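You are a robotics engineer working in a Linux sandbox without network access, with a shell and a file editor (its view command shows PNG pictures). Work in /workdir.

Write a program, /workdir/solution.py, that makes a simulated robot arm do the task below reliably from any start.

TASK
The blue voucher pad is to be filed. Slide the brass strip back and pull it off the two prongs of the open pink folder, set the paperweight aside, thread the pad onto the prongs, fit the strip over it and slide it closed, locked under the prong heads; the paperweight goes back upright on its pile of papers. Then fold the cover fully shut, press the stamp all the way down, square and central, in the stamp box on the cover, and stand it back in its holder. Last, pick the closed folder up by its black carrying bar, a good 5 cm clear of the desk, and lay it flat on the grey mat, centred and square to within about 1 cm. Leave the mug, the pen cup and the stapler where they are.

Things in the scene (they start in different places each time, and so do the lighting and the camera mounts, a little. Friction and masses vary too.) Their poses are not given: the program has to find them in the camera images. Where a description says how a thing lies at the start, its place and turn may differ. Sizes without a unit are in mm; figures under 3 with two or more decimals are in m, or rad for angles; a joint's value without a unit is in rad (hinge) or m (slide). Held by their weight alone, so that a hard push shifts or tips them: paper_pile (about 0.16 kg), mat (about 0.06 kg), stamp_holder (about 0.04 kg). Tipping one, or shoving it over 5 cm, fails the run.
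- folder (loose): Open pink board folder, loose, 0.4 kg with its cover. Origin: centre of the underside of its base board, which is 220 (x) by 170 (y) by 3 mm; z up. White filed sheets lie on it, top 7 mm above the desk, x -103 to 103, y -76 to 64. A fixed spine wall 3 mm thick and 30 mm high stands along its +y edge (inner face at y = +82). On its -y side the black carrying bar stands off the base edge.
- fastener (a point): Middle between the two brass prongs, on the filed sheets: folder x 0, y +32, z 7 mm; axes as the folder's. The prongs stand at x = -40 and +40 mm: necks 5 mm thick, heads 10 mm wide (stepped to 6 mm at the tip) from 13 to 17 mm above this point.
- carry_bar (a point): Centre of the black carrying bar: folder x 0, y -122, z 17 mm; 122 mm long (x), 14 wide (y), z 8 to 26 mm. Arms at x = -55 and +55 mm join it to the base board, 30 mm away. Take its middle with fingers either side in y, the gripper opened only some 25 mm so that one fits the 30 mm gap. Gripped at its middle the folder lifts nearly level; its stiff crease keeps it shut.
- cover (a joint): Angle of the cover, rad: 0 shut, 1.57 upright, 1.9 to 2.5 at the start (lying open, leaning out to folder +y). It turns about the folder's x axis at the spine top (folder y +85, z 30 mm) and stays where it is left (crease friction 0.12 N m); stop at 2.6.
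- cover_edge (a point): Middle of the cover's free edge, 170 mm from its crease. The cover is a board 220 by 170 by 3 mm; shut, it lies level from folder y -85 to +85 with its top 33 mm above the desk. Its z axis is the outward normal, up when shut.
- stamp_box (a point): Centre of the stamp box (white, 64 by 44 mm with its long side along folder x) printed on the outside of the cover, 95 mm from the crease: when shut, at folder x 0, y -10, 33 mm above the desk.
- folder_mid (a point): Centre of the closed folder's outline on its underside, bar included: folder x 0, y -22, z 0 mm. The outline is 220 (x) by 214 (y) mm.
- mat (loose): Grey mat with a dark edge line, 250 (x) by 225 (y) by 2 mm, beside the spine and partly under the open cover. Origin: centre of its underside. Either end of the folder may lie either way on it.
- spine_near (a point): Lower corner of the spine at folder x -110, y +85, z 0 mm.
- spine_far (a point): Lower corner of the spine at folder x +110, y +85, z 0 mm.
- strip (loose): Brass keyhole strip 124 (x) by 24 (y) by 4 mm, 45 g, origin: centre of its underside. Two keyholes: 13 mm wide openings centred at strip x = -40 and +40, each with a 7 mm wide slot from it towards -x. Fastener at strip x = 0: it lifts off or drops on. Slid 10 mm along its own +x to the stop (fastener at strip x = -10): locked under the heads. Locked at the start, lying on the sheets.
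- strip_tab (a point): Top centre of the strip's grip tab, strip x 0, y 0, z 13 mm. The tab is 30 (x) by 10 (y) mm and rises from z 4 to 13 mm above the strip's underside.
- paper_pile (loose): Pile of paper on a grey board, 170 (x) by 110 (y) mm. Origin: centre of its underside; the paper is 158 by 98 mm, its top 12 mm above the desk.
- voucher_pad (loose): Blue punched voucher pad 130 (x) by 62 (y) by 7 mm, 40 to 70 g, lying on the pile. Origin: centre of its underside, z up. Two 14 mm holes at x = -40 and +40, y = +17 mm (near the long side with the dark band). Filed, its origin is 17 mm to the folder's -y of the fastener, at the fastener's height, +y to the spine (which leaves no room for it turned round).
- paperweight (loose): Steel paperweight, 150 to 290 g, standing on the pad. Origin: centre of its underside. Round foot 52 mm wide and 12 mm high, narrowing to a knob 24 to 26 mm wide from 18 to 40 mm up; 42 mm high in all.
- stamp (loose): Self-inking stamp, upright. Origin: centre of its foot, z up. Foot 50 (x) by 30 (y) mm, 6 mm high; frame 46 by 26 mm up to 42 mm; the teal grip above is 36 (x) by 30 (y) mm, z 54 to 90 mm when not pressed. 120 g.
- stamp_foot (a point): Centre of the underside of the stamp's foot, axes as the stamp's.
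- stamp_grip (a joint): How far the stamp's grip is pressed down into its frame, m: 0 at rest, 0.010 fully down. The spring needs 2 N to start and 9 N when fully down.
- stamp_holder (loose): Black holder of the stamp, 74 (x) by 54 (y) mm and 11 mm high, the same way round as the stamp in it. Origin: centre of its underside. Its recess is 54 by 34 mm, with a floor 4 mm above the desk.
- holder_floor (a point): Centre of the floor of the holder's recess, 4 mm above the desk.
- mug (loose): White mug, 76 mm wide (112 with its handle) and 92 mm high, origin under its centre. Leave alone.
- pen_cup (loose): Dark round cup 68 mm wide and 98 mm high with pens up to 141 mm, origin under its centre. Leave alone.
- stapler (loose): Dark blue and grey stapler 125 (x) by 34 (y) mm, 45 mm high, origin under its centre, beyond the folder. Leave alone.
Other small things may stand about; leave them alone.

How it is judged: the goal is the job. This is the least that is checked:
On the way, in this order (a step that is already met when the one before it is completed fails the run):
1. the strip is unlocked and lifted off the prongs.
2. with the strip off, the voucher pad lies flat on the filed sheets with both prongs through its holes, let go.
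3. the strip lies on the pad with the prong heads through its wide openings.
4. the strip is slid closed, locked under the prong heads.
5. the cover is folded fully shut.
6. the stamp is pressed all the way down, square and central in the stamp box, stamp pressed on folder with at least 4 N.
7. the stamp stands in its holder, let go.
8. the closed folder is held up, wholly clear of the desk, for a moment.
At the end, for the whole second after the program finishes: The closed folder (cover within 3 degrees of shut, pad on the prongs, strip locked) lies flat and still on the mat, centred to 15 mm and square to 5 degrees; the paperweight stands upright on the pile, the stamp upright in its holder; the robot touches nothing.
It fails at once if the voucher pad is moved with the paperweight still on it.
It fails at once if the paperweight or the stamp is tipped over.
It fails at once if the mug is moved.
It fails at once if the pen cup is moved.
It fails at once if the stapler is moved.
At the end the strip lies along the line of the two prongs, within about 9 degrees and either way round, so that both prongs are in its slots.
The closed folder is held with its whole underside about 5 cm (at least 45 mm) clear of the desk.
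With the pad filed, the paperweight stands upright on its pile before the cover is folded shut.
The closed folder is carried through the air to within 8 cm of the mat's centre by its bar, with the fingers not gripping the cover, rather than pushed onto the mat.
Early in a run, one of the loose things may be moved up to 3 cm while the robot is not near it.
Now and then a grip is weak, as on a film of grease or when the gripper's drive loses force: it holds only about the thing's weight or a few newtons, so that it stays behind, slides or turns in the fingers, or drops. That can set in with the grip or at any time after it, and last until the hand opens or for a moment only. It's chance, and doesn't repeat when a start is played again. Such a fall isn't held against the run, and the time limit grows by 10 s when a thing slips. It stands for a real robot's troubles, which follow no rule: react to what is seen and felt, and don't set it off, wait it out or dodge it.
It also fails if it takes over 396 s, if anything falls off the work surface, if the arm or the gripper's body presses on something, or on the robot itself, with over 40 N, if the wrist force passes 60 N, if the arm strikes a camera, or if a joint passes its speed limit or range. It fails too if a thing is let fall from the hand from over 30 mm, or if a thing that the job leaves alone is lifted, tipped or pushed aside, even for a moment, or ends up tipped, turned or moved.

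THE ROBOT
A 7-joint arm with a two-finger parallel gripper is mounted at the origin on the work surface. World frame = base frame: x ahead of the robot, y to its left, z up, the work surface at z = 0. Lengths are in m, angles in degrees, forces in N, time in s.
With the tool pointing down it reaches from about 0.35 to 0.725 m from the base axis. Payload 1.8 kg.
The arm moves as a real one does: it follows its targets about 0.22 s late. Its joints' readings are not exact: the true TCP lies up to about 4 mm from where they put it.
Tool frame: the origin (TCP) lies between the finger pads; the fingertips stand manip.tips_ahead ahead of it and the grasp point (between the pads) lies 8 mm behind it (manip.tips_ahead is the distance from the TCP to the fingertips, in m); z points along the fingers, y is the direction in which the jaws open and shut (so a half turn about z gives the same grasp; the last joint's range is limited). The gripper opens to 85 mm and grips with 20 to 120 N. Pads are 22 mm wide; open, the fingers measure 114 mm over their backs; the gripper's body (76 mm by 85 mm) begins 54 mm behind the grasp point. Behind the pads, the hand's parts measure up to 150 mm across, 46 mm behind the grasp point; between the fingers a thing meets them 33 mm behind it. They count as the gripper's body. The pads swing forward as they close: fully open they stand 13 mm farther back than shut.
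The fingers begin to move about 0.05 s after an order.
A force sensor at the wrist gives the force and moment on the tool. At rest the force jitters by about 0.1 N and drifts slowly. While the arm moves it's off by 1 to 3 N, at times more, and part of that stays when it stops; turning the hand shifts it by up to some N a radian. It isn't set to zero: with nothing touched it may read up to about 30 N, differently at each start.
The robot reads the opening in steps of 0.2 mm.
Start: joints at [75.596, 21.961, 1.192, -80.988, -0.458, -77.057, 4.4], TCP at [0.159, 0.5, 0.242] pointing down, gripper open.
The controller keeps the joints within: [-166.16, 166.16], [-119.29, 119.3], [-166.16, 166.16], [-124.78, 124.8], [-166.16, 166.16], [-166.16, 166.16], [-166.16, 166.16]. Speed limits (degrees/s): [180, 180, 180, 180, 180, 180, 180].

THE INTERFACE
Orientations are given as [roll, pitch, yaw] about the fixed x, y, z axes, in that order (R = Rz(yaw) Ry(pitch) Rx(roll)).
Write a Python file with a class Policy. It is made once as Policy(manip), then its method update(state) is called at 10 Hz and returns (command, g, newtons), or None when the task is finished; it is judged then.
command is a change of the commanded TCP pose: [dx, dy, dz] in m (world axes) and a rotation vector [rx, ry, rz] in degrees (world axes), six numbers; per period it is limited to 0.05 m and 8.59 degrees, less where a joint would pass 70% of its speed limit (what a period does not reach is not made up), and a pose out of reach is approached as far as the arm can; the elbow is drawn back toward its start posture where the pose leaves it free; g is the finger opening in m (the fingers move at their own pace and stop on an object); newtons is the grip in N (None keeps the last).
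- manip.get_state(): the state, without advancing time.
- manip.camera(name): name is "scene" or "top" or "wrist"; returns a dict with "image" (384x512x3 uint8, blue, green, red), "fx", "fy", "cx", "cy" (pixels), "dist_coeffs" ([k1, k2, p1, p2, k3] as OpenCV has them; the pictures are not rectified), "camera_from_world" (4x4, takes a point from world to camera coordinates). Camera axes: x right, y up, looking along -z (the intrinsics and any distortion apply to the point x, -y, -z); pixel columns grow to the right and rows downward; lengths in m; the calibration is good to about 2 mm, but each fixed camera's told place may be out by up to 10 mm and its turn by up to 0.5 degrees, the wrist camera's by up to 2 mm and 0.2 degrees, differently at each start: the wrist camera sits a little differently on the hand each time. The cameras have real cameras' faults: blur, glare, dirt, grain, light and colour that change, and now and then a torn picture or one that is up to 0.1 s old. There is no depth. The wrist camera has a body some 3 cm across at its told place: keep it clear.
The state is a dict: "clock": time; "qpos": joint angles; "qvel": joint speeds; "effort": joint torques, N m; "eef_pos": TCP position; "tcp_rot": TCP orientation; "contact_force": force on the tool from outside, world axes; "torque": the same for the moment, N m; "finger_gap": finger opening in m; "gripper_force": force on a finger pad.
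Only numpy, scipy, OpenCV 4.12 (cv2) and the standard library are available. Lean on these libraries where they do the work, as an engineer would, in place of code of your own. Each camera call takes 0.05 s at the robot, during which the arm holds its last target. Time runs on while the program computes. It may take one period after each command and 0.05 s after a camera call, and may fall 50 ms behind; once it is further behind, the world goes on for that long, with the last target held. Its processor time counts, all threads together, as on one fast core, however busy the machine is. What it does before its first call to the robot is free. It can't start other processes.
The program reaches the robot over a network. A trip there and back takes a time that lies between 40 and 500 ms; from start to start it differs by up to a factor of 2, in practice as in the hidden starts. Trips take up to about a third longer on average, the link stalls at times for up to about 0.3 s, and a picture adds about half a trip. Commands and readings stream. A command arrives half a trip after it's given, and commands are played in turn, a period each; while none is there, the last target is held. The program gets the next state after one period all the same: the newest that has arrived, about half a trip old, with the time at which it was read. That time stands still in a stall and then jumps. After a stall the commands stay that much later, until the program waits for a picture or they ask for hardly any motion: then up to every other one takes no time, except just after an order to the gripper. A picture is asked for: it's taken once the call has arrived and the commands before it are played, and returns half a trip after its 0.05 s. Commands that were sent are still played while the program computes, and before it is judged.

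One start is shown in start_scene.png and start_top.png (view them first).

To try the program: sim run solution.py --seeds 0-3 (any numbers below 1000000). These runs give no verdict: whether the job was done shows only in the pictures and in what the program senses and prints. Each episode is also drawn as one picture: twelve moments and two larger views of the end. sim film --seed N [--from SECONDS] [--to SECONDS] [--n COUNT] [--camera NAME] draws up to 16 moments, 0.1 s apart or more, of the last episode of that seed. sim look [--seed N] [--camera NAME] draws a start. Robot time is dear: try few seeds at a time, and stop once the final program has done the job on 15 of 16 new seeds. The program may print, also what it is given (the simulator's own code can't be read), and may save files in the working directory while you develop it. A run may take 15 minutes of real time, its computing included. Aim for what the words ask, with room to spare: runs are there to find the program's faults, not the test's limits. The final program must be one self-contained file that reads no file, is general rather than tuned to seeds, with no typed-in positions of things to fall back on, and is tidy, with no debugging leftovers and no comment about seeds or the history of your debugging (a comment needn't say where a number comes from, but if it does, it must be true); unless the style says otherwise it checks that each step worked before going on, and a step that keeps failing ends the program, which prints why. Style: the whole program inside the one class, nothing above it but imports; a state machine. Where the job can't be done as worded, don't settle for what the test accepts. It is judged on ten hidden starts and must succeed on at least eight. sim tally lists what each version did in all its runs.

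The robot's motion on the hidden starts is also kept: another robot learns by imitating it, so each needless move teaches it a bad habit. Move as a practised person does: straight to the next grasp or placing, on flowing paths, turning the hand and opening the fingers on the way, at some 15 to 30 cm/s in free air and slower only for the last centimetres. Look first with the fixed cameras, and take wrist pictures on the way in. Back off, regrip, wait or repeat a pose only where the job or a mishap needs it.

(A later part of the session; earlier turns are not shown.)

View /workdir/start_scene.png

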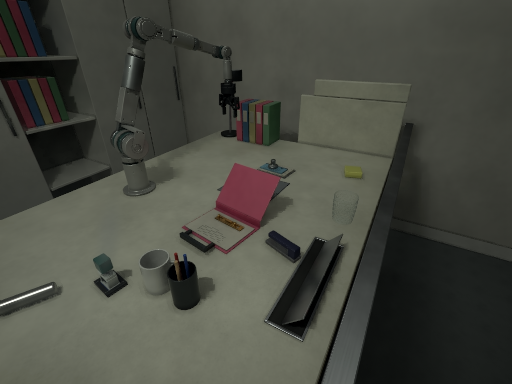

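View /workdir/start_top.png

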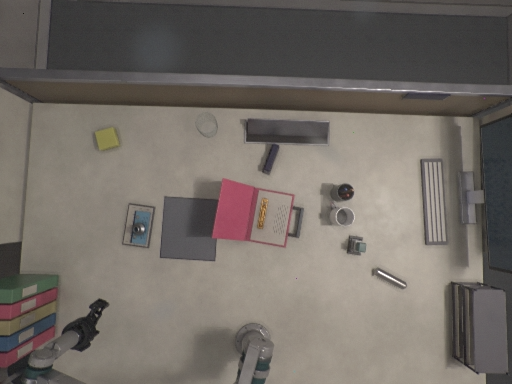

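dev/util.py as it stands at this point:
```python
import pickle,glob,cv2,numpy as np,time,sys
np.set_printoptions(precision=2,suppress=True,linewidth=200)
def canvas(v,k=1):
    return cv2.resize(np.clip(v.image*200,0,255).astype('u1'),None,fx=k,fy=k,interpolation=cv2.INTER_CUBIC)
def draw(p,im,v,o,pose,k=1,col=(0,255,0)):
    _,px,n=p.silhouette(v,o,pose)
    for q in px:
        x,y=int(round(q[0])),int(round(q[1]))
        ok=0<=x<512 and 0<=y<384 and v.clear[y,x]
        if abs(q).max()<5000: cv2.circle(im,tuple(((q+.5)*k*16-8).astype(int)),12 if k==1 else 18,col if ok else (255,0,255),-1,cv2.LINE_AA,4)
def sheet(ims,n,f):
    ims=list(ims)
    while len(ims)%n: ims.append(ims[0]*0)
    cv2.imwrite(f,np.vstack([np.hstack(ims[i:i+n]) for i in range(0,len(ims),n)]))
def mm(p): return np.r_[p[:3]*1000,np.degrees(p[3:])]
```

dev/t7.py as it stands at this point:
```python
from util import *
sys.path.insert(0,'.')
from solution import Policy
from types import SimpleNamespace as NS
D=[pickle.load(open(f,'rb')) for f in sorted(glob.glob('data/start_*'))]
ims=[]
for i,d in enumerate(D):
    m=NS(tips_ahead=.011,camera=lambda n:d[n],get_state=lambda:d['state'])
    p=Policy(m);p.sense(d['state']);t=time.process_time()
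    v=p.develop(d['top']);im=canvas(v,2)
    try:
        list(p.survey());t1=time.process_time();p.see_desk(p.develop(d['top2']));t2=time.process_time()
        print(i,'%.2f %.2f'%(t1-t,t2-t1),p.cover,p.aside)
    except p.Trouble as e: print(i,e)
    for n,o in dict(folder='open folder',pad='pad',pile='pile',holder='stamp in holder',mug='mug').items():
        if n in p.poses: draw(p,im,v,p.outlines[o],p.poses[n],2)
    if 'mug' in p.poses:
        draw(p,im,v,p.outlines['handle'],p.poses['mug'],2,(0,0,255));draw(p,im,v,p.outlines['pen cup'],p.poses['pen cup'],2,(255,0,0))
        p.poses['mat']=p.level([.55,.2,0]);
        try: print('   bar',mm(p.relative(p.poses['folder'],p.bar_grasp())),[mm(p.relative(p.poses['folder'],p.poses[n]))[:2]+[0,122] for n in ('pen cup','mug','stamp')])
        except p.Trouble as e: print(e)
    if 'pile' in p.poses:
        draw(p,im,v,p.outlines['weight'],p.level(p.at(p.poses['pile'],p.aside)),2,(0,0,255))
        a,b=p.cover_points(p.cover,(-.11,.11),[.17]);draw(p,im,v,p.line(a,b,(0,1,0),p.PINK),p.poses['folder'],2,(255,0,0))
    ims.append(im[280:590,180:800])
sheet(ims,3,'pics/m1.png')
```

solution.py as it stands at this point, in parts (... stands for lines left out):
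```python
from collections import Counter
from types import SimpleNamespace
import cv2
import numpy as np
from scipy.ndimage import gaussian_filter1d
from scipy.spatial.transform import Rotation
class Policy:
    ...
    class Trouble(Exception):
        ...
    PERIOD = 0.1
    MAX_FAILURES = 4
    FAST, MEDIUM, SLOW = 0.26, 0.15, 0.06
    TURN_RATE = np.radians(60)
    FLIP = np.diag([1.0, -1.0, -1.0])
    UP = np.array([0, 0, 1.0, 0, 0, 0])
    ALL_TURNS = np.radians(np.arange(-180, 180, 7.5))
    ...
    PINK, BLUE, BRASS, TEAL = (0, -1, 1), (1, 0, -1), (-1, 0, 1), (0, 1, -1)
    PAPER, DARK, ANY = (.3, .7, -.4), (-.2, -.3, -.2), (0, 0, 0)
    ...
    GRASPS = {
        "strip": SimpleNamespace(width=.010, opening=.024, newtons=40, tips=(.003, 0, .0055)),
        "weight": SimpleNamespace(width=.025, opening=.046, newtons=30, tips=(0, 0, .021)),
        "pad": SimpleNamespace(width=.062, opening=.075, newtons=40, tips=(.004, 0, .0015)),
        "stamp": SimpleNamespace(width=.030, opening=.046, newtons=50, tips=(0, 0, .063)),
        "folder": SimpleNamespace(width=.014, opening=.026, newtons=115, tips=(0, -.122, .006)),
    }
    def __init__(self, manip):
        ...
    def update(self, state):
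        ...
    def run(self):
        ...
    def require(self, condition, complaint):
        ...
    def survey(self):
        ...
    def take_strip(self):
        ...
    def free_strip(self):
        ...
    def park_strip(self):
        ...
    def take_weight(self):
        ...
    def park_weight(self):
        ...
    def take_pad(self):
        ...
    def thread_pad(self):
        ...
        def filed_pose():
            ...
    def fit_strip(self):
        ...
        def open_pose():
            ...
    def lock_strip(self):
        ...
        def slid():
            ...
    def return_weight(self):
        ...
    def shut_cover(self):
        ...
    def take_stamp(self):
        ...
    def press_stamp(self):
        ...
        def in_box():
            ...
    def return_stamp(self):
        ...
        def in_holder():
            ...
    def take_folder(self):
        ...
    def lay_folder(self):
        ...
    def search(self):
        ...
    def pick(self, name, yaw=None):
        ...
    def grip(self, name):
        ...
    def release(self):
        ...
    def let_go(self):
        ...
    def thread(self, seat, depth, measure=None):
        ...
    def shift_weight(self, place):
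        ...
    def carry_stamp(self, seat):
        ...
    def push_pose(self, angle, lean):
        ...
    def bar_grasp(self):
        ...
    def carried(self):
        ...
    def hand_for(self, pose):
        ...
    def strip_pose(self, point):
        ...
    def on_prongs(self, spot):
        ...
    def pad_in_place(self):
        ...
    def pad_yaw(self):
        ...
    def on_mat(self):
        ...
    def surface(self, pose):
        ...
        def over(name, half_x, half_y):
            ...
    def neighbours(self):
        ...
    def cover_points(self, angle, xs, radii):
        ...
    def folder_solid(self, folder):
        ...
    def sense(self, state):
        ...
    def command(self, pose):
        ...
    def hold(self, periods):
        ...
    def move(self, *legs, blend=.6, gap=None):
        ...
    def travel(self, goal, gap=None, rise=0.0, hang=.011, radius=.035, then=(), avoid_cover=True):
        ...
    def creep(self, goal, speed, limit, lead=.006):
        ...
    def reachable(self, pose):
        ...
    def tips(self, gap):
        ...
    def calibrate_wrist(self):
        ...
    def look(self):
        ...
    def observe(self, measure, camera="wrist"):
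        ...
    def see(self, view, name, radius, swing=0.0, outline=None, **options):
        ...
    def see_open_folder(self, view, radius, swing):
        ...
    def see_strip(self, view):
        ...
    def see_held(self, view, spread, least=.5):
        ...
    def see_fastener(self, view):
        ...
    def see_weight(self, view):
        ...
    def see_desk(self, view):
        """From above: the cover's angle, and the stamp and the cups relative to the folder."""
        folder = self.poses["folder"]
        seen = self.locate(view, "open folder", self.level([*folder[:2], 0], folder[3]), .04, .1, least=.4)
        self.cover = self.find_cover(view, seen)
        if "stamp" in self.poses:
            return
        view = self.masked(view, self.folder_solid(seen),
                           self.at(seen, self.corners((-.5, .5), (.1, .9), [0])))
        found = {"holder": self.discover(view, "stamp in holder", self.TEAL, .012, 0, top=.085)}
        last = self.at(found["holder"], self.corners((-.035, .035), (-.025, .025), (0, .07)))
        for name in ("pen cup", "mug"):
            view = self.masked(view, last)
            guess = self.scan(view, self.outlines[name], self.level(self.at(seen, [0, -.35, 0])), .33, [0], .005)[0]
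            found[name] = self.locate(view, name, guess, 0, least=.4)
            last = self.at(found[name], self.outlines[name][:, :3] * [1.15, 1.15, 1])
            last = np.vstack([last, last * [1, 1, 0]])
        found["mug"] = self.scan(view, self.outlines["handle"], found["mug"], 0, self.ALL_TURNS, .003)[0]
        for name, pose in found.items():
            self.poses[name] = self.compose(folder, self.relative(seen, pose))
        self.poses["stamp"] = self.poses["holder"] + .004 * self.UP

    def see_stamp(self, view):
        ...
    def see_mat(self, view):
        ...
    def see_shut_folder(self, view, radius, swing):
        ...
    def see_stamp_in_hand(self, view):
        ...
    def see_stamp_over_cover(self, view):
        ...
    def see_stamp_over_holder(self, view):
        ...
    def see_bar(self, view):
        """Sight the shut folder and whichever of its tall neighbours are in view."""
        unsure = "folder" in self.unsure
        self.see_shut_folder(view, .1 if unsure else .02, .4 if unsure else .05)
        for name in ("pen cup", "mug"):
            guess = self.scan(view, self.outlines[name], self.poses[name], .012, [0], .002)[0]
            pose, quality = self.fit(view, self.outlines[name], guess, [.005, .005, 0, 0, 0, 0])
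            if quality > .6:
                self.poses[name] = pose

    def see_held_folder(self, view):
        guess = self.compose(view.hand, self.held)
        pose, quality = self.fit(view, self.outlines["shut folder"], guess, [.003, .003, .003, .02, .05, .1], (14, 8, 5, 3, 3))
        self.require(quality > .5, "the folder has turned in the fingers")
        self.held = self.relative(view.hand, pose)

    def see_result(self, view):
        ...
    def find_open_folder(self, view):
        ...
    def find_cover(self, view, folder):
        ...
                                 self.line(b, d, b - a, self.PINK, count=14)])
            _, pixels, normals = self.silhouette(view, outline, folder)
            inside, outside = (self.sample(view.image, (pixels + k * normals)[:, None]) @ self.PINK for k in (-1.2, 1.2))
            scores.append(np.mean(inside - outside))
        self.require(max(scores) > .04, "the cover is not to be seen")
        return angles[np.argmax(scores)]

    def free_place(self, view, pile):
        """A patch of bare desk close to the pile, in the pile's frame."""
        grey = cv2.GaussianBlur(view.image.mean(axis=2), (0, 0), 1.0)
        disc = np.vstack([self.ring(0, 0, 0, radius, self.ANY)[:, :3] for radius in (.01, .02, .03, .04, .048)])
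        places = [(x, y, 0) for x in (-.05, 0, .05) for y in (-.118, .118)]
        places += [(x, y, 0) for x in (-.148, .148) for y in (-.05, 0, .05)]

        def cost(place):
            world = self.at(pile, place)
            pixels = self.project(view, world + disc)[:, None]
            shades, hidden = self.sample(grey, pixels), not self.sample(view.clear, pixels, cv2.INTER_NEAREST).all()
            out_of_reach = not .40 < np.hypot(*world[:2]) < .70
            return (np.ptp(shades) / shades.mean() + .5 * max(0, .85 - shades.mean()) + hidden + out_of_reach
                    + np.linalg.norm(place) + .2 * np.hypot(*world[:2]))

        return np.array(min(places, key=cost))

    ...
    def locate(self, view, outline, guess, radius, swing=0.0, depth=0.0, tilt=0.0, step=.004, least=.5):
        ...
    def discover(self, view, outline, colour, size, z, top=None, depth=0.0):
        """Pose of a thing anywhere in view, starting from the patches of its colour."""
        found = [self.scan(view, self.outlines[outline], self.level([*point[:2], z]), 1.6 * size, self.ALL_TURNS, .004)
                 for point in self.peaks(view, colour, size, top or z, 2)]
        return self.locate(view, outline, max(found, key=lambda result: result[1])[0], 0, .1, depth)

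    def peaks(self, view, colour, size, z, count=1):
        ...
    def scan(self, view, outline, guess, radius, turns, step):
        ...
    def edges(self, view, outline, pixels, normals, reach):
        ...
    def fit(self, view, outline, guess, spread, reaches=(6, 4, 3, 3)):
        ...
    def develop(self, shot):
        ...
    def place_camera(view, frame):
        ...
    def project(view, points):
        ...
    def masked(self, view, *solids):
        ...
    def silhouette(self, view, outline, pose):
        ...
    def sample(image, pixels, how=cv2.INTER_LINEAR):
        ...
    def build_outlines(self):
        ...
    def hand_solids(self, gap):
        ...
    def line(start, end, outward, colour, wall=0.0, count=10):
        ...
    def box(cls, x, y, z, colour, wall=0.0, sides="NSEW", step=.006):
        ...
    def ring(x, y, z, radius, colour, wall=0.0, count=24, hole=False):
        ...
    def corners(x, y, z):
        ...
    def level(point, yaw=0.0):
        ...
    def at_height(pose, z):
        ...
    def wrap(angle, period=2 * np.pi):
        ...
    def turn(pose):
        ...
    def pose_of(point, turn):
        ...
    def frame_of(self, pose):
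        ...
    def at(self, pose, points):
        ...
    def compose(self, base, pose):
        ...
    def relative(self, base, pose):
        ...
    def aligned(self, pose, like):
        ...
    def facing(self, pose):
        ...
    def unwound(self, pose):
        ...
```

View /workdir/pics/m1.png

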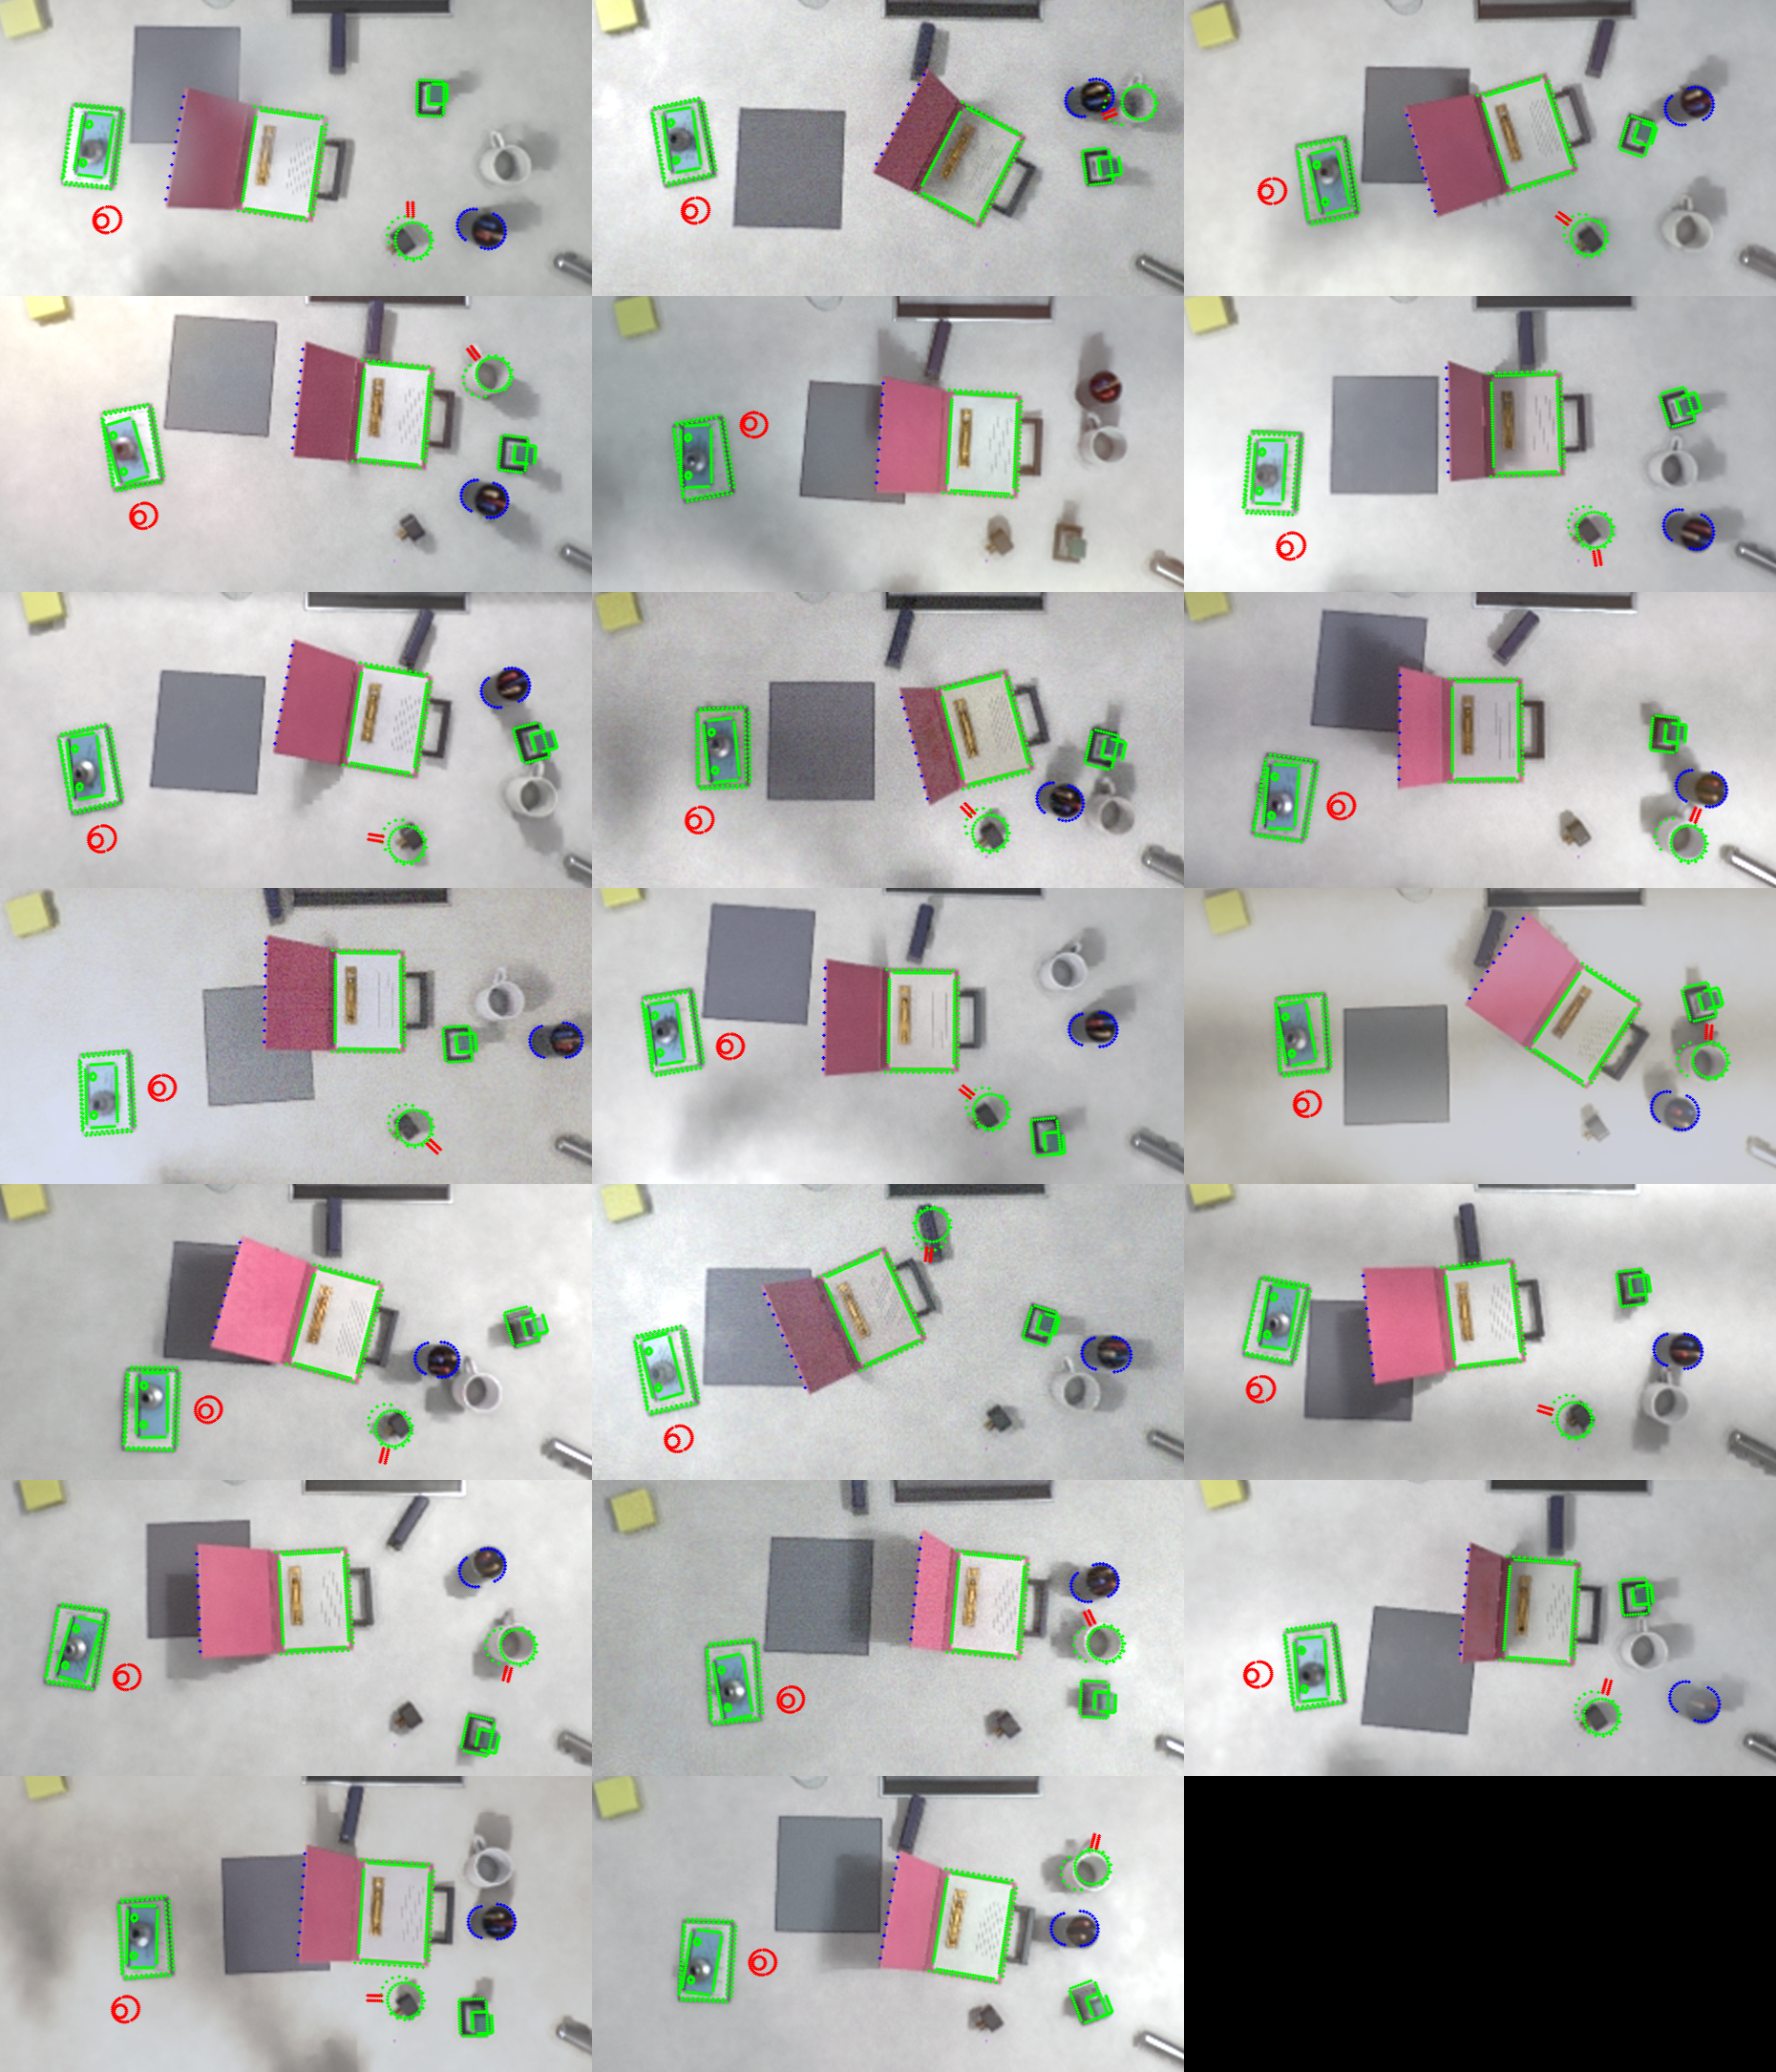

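```bash
cd /workdir; python3 - <<'E'
s=open('solution.py').read()
a=s.index('        last = self.at(found["holder"]');b=s.index('        for name, pose in found.items()')
s=s[:a]+'''        view = self.masked(view, self.at(found["holder"], self.corners((-.035, .035), (-.025, .025), (0, .07))))
        middle = self.level(self.at(seen, [0, -.35, 0]))
        found["pen cup"] = self.locate(view, "pen cup", middle, .33, step=.006, least=.4)
        found["mug"] = self.find_mug(view, middle, .33, .004)[0]
'''+s[b:]
a=s.index('        for name in ("pen cup", "mug"):\n            guess = self.scan');b=s.index('    def see_held_folder')
s=s[:a]+'''        guess = self.scan(view, self.outlines["pen cup"], self.poses["pen cup"], .01, [0], .002)[0]
        cup, quality = self.fit(view, self.outlines["pen cup"], guess, [.005, .005, 0, 0, 0, 0])
        if quality > .7:
            self.poses["pen cup"] = cup

'''+s[b:]
s=s.replace('''    def free_place(''','''    def find_mug(self, view, guess, radius, step):
        """The white mug from its rim and handle, which show as thin bright lines."""
        grey = cv2.GaussianBlur(view.image.mean(axis=2), (0, 0), .5)
        lines = cv2.morphologyEx(grey, cv2.MORPH_TOPHAT, np.ones((4, 4))[:3, :3]) / (grey + .1) * view.clear
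        lines = lines / (lines + .05)
        ticks = np.arange(-radius, radius, step)
        places = guess[:3] + self.corners(ticks, ticks, [0.0])
        rim = self.ring(0, 0, .092, .036, self.ANY, count=28)[:, :3]
        scores = self.sample(lines, self.project(view, rim[:, None] + places)).mean(axis=0)
        place = places[scores.argmax()]
        handle = self.corners(np.linspace(.044, .068, 7), [0], [.075])
        handles = np.array([self.at(self.level(place, turn), handle) for turn in self.ALL_TURNS])
        turn = self.ALL_TURNS[self.sample(lines, self.project(view, handles)).mean(axis=1).argmax()]
        print('mug', scores.max().round(2), scores[np.linalg.norm(places - place, axis=1) > .03].max().round(2))
        return self.level(place, turn), scores.max()

    def free_place(''')
s=s.replace("self.peaks(view, colour, size, top or z, 2)","self.peaks(view, colour, size, top or z, 3)").replace('"stamp in holder", self.TEAL, .012','"stamp in holder", self.TEAL, .009').replace("1.6 * size","1.8 * size")
open('solution.py','w').write(s)
E
sed -i 's/if .pile. in p.poses:/if 0:/; s/im\[280:590,180:800\]/im[290:590,500:810]/; s/sheet(ims,3/sheet(ims,5/' dev/t7.py; OMP_NUM_THREADS=1 python3 dev/t7.py
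```

View /workdir/pics/m1.png

```text
mug 0.34 0.16
0 0.45 0.43 2.2 [-0.15 -0.05  0.  ]
   bar [   0. -122.   17.    0.    0.    0.] [array([ -68.31, -295.91]), array([  62.21, -325.38]), array([ 181.97, -171.8 ])]
mug 0.48 0.31
1 0.37 0.30 2.075 [-0.15  0.    0.  ]
   bar [   0. -122.   17.    0.    0.    0.] [array([235.37, -36.85]), array([ 264.66, -117.4 ]), array([ 123.63, -129.04])]
mug 0.3 0.28
2 0.38 0.31 2.4000000000000004 [0.   0.12 0.  ]
   bar [  -0. -122.   17.    0.    0.    0.] [array([ -48.03, -215.85]), array([-288.83, -125.35]), array([ -75.22, -104.93])]
mug 0.34 0.26
3 0.38 0.31 2.275 [-0.15  0.    0.  ]
   bar [  -0. -122.   17.    0.    0.    0.] [array([-156.33,  -78.89]), array([ 92.93, -61.98]), array([ -59.02, -146.27])]
mug 0.26 0.26
4 0.38 0.36 2.35 [ 0.05 -0.12  0.  ]
   bar [  -0. -122.   17.   -0.    0.    0.] [array([ 125.04, -108.76]), array([  82.03, -437.69]), array([-190.95,  -70.27])]
mug 0.31 0.28
5 0.40 0.34 1.9500000000000002 [-0.15 -0.05  0.  ]
   bar [  -0. -122.   17.    0.    0.    0.] [array([-223.45, -201.28]), array([ -95.98, -517.35]), array([  26.41, -208.41])]
mug 0.39 0.27
6 0.40 0.33 2.375 [-0.15  0.    0.  ]
   bar [  -0. -122.   17.    0.    0.    0.] [array([  98.28, -104.52]), array([-105.69, -180.28]), array([   2.34, -186.68])]
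mug 0.3 0.28
7 0.39 0.38 1.975 [-0.15  0.05  0.  ]
   bar [  -0. -122.   17.    0.    0.    0.] [array([-176.76,   13.17]), array([ -83.7 , -406.29]), array([-101.85, -113.19])]
mug 0.25 0.22
8 0.54 0.45 1.975 [ 0.   -0.12  0.  ]
   bar [  -0. -122.   17.    0.    0.    0.] [array([-122.67, -324.67]), array([-223.47, -280.05]), array([ -11.28, -267.3 ])]
mug 0.39 0.31
9 0.48 0.32 2.35 [ 0.   -0.12  0.  ]
   bar [  -0. -122.   17.    0.    0.    0.] [array([ -84.32, -265.35]), array([  -5.13, -146.14]), array([-91.27, -74.4 ])]
mug 0.39 0.29
10 0.40 0.39 2.1750000000000003 [-0.05 -0.12  0.  ]
   bar [   0. -122.   17.    0.    0.    0.] [array([ -14.38, -236.19]), array([  94.77, -175.36]), array([-242.79, -149.07])]
mug 0.24 0.22
11 0.39 0.33 2.475 [-0.15  0.    0.  ]
   bar [  -0. -122.   17.    0.    0.    0.] [array([ -49.7 , -125.38]), array([ 404.88, -263.16]), array([177.47, -61.39])]
mug 0.43 0.31
12 0.39 0.32 2.45 [ 0.   -0.12  0.  ]
   bar [   0.   -122.     17.93   -0.     18.      0.  ] [array([-19.34, -98.75]), array([ -56.4 , -195.58]), array([  97.12, -267.85])]
mug 0.33 0.28
13 0.39 0.37 2.025 [-0.15  0.    0.  ]
   bar [  -0. -122.   17.    0.    0.    0.] [array([-286.56, -284.5 ]), array([-332.12, -193.02]), array([-181.46, -196.21])]
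mug 0.35 0.28
14 0.59 0.48 2.4000000000000004 [-0.15  0.    0.  ]
   bar [  -0. -122.   17.    0.    0.    0.] [array([-122.43, -271.06]), array([-224.58, -230.09]), array([  18.22, -205.89])]
mug 0.26 0.25
15 0.58 0.56 2.45 [-0.05 -0.12  0.  ]
   bar [  -0. -122.   17.    0.    0.    0.] [array([  45.09, -236.1 ]), array([-118.26, -281.44]), array([-301.77, -211.84])]
mug 0.34 0.28
16 0.58 0.51 1.9500000000000002 [-0.05 -0.12  0.  ]
   bar [   0.   -122.     17.52   -0.     10.     -0.  ] [array([ 61.14, -91.83]), array([ -61.25, -108.67]), array([-175.61, -121.82])]
mug 0.37 0.27
17 0.58 0.57 1.925 [0.   0.12 0.  ]
   bar [  -0. -122.   17.    0.    0.    0.] [array([-160.78, -201.66]), array([-65.71, -93.5 ]), array([ 43.  , -80.83])]
mug 0.43 0.25
18 0.58 0.48 2.2 [-0.15  0.05  0.  ]
   bar [  20.   -122.     17.93   -0.     18.      0.  ] [array([ -5.6 , -75.72]), array([102.68, -61.26]), array([-205.38,  -60.51])]
mug 0.45 0.29
19 0.58 0.51 2.1 [ 0.   -0.12  0.  ]
   bar [   0.   -122.     18.32   -0.    -26.     -0.  ] [array([ 26.9 , -83.53]), array([149. , -90.9]), array([-115.83, -147.2 ])]
```

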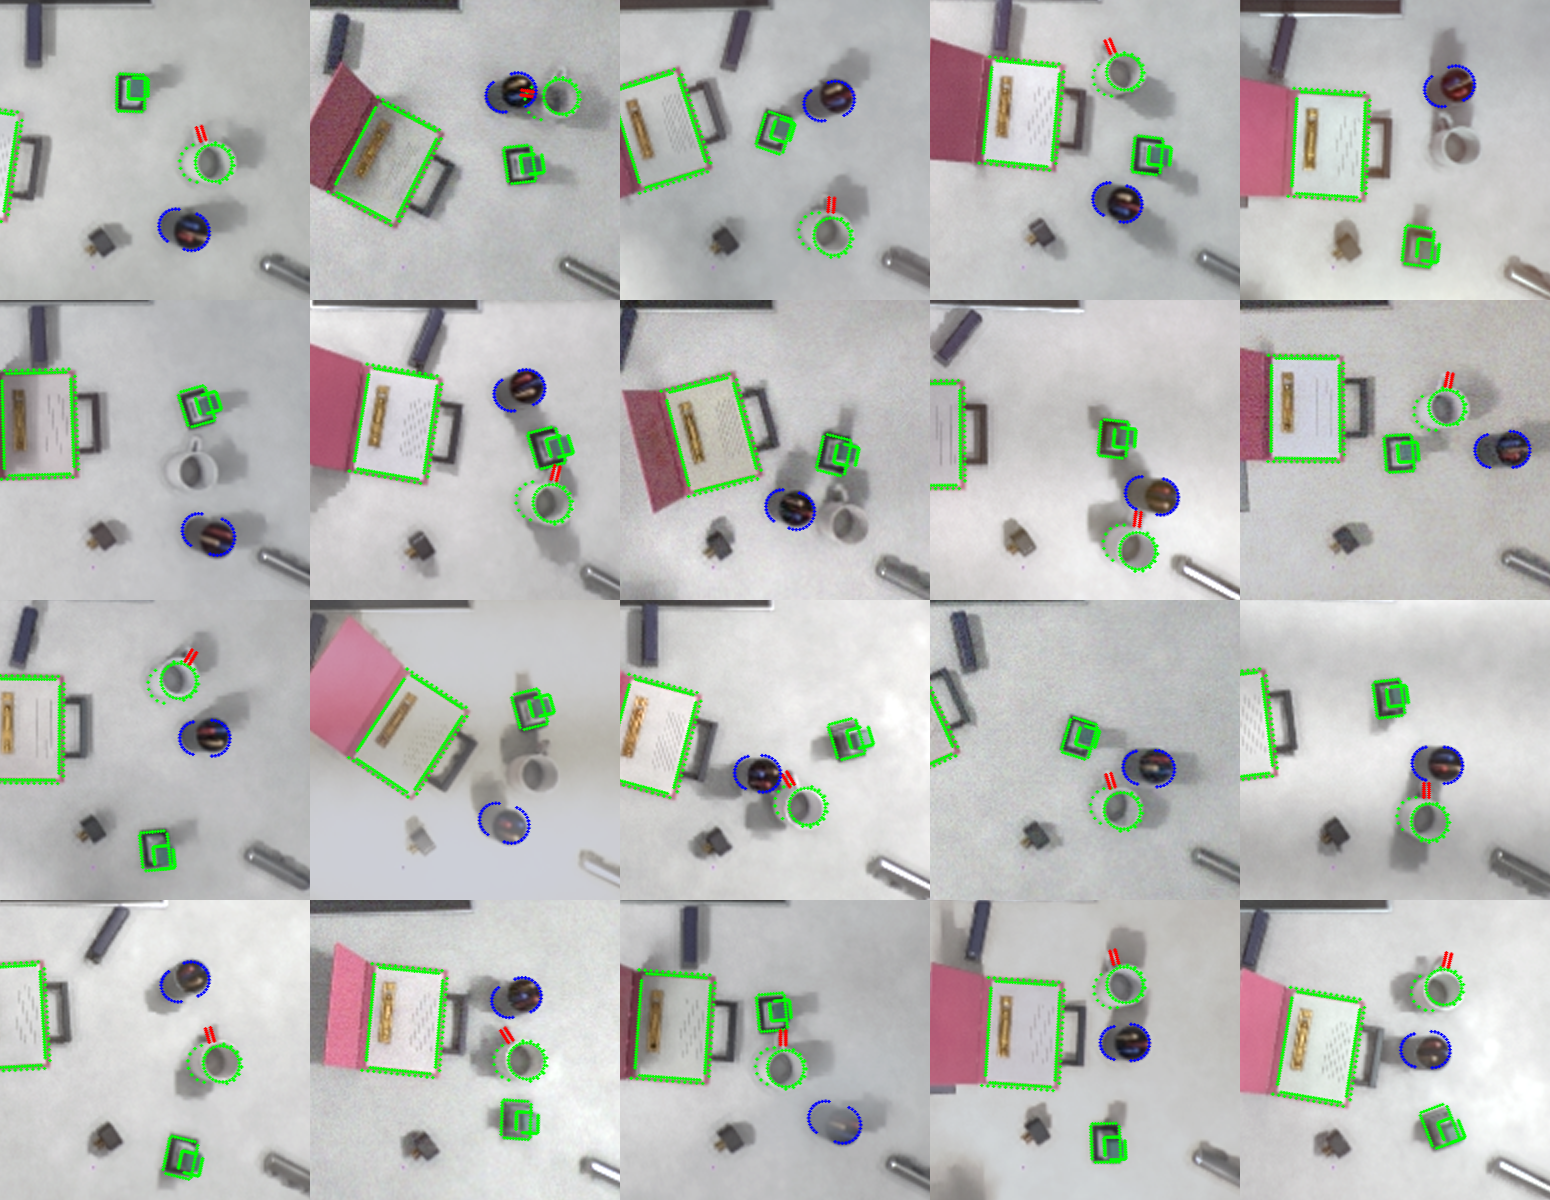

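```bash
cd /workdir; python3 - <<'E'
s=open('solution.py').read()
a=s.index('    def find_mug(');b=s.index('    def free_place(')
s=s[:a]+'''    def find_mug(self, view, guess, radius):
        """The white mug: its rim and its handle show as thin bright lines, and its inside is shaded."""
        grey = np.log(cv2.GaussianBlur(view.image.mean(axis=2), (0, 0), .5) + .05)
        grey[view.clear == 0] = np.nan

        def shade(points):
            return self.sample(grey, self.project(view, points))

        def brighter(line, beside):
            return np.nan_to_num(np.tanh((line - beside) / .04))

        ticks = np.arange(-radius, radius, .004)
        places = guess[:3] + self.corners(ticks, ticks, [0.0])
        places = places[np.hypot(places[:, 0], places[:, 1]) < .85]
        inner, rim, outer = (shade(self.ring(0, 0, .092, r, self.ANY)[:, None, :3] + places) for r in (.028, .036, .044))
        scores = np.mean(brighter(rim, inner) + brighter(rim, outer), axis=0)
        place = places[scores.argmax()]
        left, top, right = (shade(np.array([self.at(self.level(place, turn), self.corners(np.linspace(.046, .066, 6), [y], [.075]))
                                            for turn in self.ALL_TURNS])) for y in (-.009, 0, .009))
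        print('mug', scores.max().round(2), scores[np.linalg.norm(places - place, axis=1) > .03].max().round(2))
        return self.level(place, self.ALL_TURNS[np.mean(brighter(top, left) + brighter(top, right), axis=1).argmax()])

'''+s[b:]
s=s.replace('''        found["mug"] = self.find_mug(view, middle, .33, .004)[0]''','''        view = self.masked(view, self.at(found["pen cup"], self.outlines["pen cup"][:, :3]))
        found["mug"] = self.find_mug(view, middle, .3)''')
open('solution.py','w').write(s)
E
OMP_NUM_THREADS=1 python3 dev/t7.py | grep -v bar | paste - -
```

View /workdir/pics/m1.png

```text
mug 1.46 0.47	0 0.70 0.78 2.2 [-0.15 -0.05  0.  ]
mug 1.45 0.56	1 0.65 0.61 2.075 [-0.15  0.    0.  ]
mug 0.84 0.58	2 0.64 0.55 2.4000000000000004 [0.   0.12 0.  ]
mug 1.35 0.52	3 0.61 0.55 2.275 [-0.15  0.    0.  ]
mug 0.96 0.68	4 0.62 0.58 2.35 [ 0.05 -0.12  0.  ]
mug 1.37 0.48	5 0.62 0.58 1.9500000000000002 [-0.15 -0.05  0.  ]
mug 1.46 0.71	6 0.62 0.61 2.375 [-0.15  0.    0.  ]
mug 0.93 0.56	7 0.65 0.55 1.975 [-0.15  0.05  0.  ]
mug 0.89 0.66	8 0.44 0.43 1.975 [ 0.   -0.12  0.  ]
mug 1.72 0.67	9 0.44 0.41 2.35 [ 0.   -0.12  0.  ]
mug 1.68 0.51	10 0.44 0.46 2.1750000000000003 [-0.05 -0.12  0.  ]
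mug 1.05 0.47	11 0.46 0.54 2.475 [-0.15  0.    0.  ]
mug 1.55 0.61	12 0.53 0.45 2.45 [ 0.   -0.12  0.  ]
mug 0.71 0.71	13 0.47 0.41 2.025 [-0.15  0.    0.  ]
mug 1.25 0.78	14 0.45 0.46 2.4000000000000004 [-0.15  0.    0.  ]
mug 1.13 0.7	15 0.52 0.54 2.45 [-0.05 -0.12  0.  ]
mug 1.25 0.72	16 0.48 0.44 1.9500000000000002 [-0.05 -0.12  0.  ]
mug 1.58 0.5	17 0.46 0.52 1.925 [0.   0.12 0.  ]
mug 1.54 0.51	18 0.44 0.47 2.2 [-0.15  0.05  0.  ]
mug 1.37 0.57	19 0.56 0.48 2.1 [ 0.   -0.12  0.  ]
```

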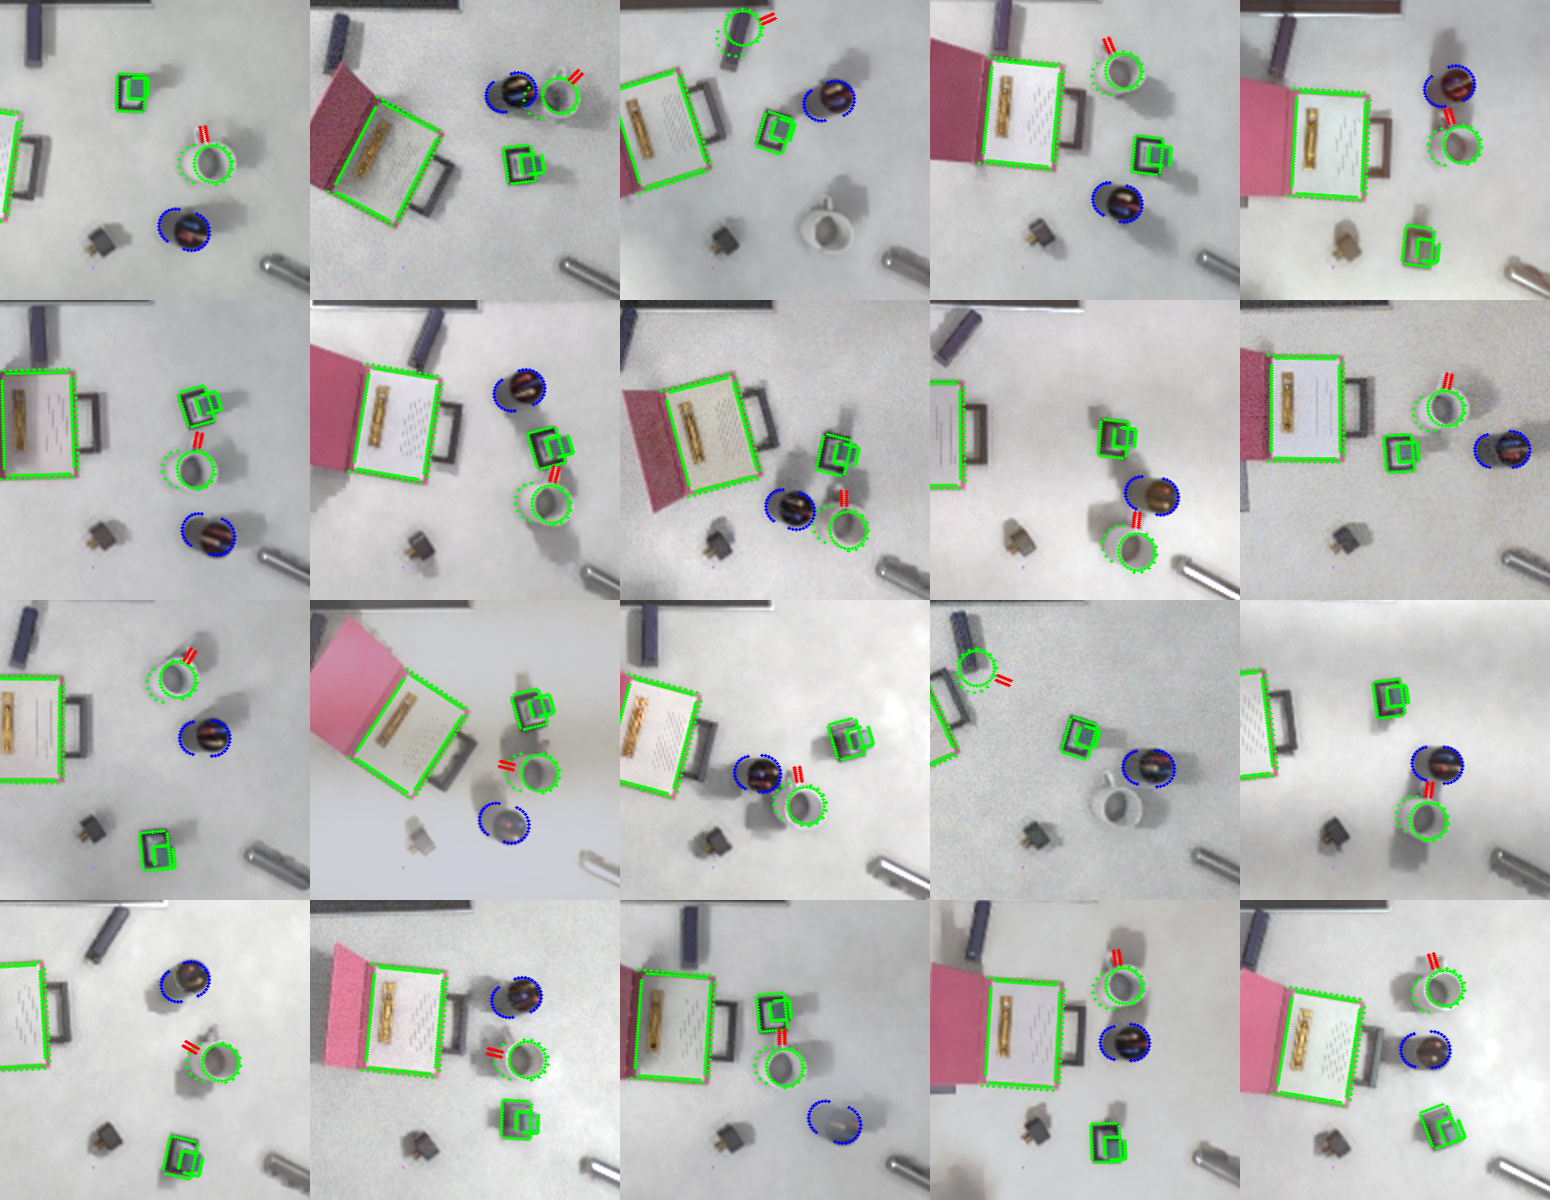

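```bash
cd /workdir; python3 - <<'E'
s=open('solution.py').read()
a=s.index('    def find_mug(');b=s.index('    def free_place(')
s=s[:a]+'''    def find_mug(self, view, guess, radius):
        """The white mug: its rim and its handle show as thin bright lines, and nothing in it is dark."""
        grey = np.log(cv2.GaussianBlur(view.image.mean(axis=2), (0, 0), .5) + .05)
        lines = np.tanh(cv2.morphologyEx(grey, cv2.MORPH_TOPHAT, np.ones((3, 3))) / .08) * view.clear
        ticks = np.arange(-radius, radius, .004)
        places = guess[:3] + self.corners(ticks, ticks, [0.0])
        places = places[np.hypot(places[:, 0], places[:, 1]) < .85]
        rings = [self.project(view, self.ring(0, 0, .092, r, self.ANY)[:, None, :3] + places) for r in (.028, .036, .044)]
        inner, rim, outer = (self.sample(grey, ring) for ring in rings)
        scores = np.mean(np.tanh((rim - inner) / .04) + np.tanh((rim - outer) / .04)
                         + 2 * self.sample(lines, rings[1]) - 3 * (inner < np.log(.45)), axis=0)
        place = places[scores.argmax()]
        handle = self.corners(np.linspace(.046, .068, 7), [0], [.075])
        handles = np.array([self.at(self.level(place, turn), handle) for turn in self.ALL_TURNS])
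        print('mug', scores.max().round(2), scores[np.linalg.norm(places - place, axis=1) > .03].max().round(2))
        return self.level(place, self.ALL_TURNS[self.sample(lines, self.project(view, handles)).mean(axis=1).argmax()])

'''+s[b:]
open('solution.py','w').write(s)
E
OMP_NUM_THREADS=1 python3 dev/t7.py | grep -v bar | paste - -
sed -i "/print('mug'/d" solution.py
cat > dev/hook.py <<'E'


import pickle, time
Base = Policy
class Policy(Base):
    def __init__(self, manip):
        self.L=[]; self.V=[]; self.name=''; self.id='%d'%(time.time()*1000%1e9)
        super().__init__(manip)
        for k,(f,r) in list(self.states.items()): self.states[k]=(self.wrapped(k,f),r)
    def wrapped(self,k,f):
        def g():
            self.name=k; self.marks=getattr(self,'marks',[])+[(k,round(self.state['clock'],1))]
            return (yield from f())
        return g
    def develop(self, shot):
        v=super().develop(shot); v.id=len(self.V)
        self.V.append(dict(shot=shot,name=self.name,t=self.state['clock'],fits=[],poses={k:p.copy() for k,p in self.poses.items()},held=None if self.held is None else self.held.copy(),cmd=self.hand.copy(),mount=self.mount,told=self.told_mount,gap=self.state['finger_gap'],cover=self.cover,filed=self.filed,unsure=set(self.unsure),wanted=self.wanted))
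        return v
    def fit(self, view, outline, guess, *a, **k):
        r=super().fit(view,outline,guess,*a,**k)
        n=[k for k,o in self.outlines.items() if o is outline]
        self.V[view.id]['fits'].append((n[0] if n else '?',guess.copy(),r[0].copy(),r[1],view.frame.copy(),np.packbits(view.clear)))
        return r
    def update(self, state):
        try: r=super().update(state)
        except Exception:
            import traceback; print(traceback.format_exc()); r=None
        self.L.append(dict(name=self.name,s=dict(state),cmd=self.hand.copy(),act=self.actual.copy(),gap=self.gap,tare=self.tare,held=self.held is not None))
        if r is None:
            self.V and [self.develop(self.manip.camera('top'))]
            pickle.dump((self.L,self.V),open('data/run_%s.pkl'%self.id,'wb')); print('RUN',self.id,' '.join('%s@%s'%m for m in self.marks))
        return r
E
cat > dev/go.sh <<'E'
#!/bin/bash
cd /workdir; cat solution.py dev/hook.py ${2:-/dev/null} > dev/logged.py; sim run dev/logged.py --seeds $1 | tee -a dev/runs.log
E
chmod +x dev/go.sh
cat > dev/show.py <<'E'
from util import *
sys.path.insert(0,'.')
from solution import Policy
from types import SimpleNamespace as NS
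p=Policy(NS(tips_ahead=.011))
L,V=pickle.load(open('data/run_%s.pkl'%sys.argv[1],'rb'))
sel=[int(a) for a in sys.argv[2:]];k=2 if sel else 1
ims=[]
for i,r in enumerate(V):
    if sel and i not in sel: continue
    v=p.develop(r['shot']);im=canvas(v,k)
    print(i,r['name'],round(r['t'],1))
    for n,g,q,ql,fr,cl in r['fits']:
        p.place_camera(v,fr);v.clear=np.unpackbits(cl).reshape(384,512)
        if n in p.outlines: draw(p,im,v,p.outlines[n],q,k,(0,255,0) if ql>.6 else (0,0,255))
        print('     %-16s %.2f'%(n,ql),mm(q),'was',mm(r['held'] if fr[2,3]<.135 and abs(fr[0,3]-.083)<.005 and r['held'] is not None else g)[:4])
    cv2.putText(im,'%d %s %.1f'%(i,r['name'],r['t']),(5,18),0,.55,(255,0,0),2);ims.append(im)
sheet(ims,2 if sel else 4,'pics/m1.png')
E
cat > dev/tr.py <<'E'
from util import *
L,V=pickle.load(open('data/run_%s.pkl'%sys.argv[1],'rb'));a,b=map(float,sys.argv[2:4]);n=int(sys.argv[4]) if len(sys.argv)>4 else 1
np.set_printoptions(precision=1)
for l in L[::n]:
    s=l['s']
    if a<=s['clock']<=b:
        w=np.r_[s['contact_force'],s['torque']]-(l['tare'] if l['tare'] is not None else 0)
        print('%-12s %.2f'%(l['name'],s['clock']),mm(l['cmd']),mm(l['act'])[:4],'F',w[:3],'T',(w[3:]*100).round(),'g %.0f %.1f %.0f'%(l['gap']*1000,s['finger_gap']*1000,s['gripper_force']))
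E
time dev/go.sh 0-1
```

```text
mug 2.08 0.8	0 0.49 0.53 2.2 [-0.15 -0.05  0.  ]
mug 2.57 1.01	1 0.42 0.41 2.075 [-0.15  0.    0.  ]
mug 0.88 0.88	2 0.41 0.38 2.4000000000000004 [0.   0.12 0.  ]
mug 2.09 0.95	3 0.46 0.43 2.275 [-0.15  0.    0.  ]
mug 1.56 0.95	4 0.45 0.49 2.35 [ 0.05 -0.12  0.  ]
mug 2.02 1.07	5 0.46 0.46 1.9500000000000002 [-0.15 -0.05  0.  ]
mug 2.39 0.96	6 0.59 0.44 2.375 [-0.15  0.    0.  ]
mug 1.42 0.98	7 0.45 0.40 1.975 [-0.15  0.05  0.  ]
mug 1.54 1.07	8 0.48 0.51 1.975 [ 0.   -0.12  0.  ]
mug 2.63 1.05	9 0.48 0.42 2.35 [ 0.   -0.12  0.  ]
mug 2.69 0.94	10 0.49 0.45 2.1750000000000003 [-0.05 -0.12  0.  ]
mug 1.44 0.85	11 0.67 0.73 2.475 [-0.15  0.    0.  ]
mug 2.69 1.03	12 0.69 0.66 2.45 [ 0.   -0.12  0.  ]
mug 1.1 1.02	13 0.72 0.64 2.025 [-0.15  0.    0.  ]
mug 2.16 1.37	14 0.71 0.63 2.4000000000000004 [-0.15  0.    0.  ]
mug 1.86 1.21	15 0.75 0.62 2.45 [-0.05 -0.12  0.  ]
mug 2.06 1.1	16 0.65 0.58 1.9500000000000002 [-0.05 -0.12  0.  ]
mug 2.47 0.99	17 0.68 0.63 1.925 [0.   0.12 0.  ]
mug 2.5 0.89	18 0.67 0.61 2.2 [-0.15  0.05  0.  ]
mug 2.36 1.11	19 0.69 0.63 2.1 [ 0.   -0.12  0.  ]
seed 0: ran (59.13 s, 0.51 s of it while the program computed)
  peaks (forces smoothed over 0.04 s; joint_speed as a share of its limit): {'wrist_N': 32.7, 'joint_speed': 0.29}
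  printed:
    15.1 s, take weight: the pad is not to be seen
    27.7 s, take pad: the fingers closed to 0 mm on the pad
    39.6 s, thread pad: the open folder is not to be seen
    50.7 s, take strip: the open folder is not to be seen
    53.2 s, search: the strip is not to be seen
    54.6 s, search: the strip is not to be seen
    55.9 s, search: the strip is not to be seen
    57.4 s, search: the strip is not to be seen
    Stopping: 'search' failed 4 times, last because the strip is not to be seen.
    RUN 218302348 survey@0.0 take strip@0.2 free strip@6.3 park strip@8.4 take weight@10.5 search@15.9 take weight@17.5 park weight@21.5 take pad@24.1 search@28.7 take pad@30.8 thread pad@35.0 search@43.8 take pad@46.0 take strip@48.0 search@51.4 search@53.2 search@54.6 search@55.9
seed 1: ran (190.01 s, 0.47 s of it while the program computed)
  peaks (forces smoothed over 0.04 s; joint_speed as a share of its limit): {'wrist_N': 19.36, 'joint_speed': 0.32}
  printed:
    72.7 s, press stamp: the stamp is not where it should be in the fingers
    80.8 s, take stamp: the stamp is not to be seen
    87.2 s, take stamp: the stamp is not to be seen
    105.7 s: the stamp caught on the way down
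    109.5 s: the stamp caught on the way down
    123.3 s, take folder: the folder has turned in the fingers
    141.5 s, take folder: the folder has turned in the fingers
    159.9 s, take folder: the folder has turned in the fingers
    178.3 s, take folder: the folder has turned in the fingers
    Stopping: 'take folder' failed 4 times, last because the folder has turned in the fingers.
    RUN 218301752 survey@0.0 take strip@0.3 free strip@7.3 park strip@9.7 take weight@11.8 park weight@17.9 take pad@20.8 thread pad@23.7 take strip@31.7 fit strip@35.8 lock strip@40.7 take weight@44.3 return weight@50.7 shut cover@55.2 take stamp@62.8 press stamp@68.3 take stamp@77.4 search@80.8 take stamp@82.4 search@87.2 take stamp@88.9 press stamp@94.2 return stamp@100.5 take folder@113.9 take folder@132.8 take folder@150.8 take folder@169.4
seed 0 drawn, picture: /workdir/pics/film_24_0.png
seed 1 drawn, picture: /workdir/pics/film_24_1.png
2 run

real	9m11.140s
user	0m0.085s
sys	0m0.016s
```

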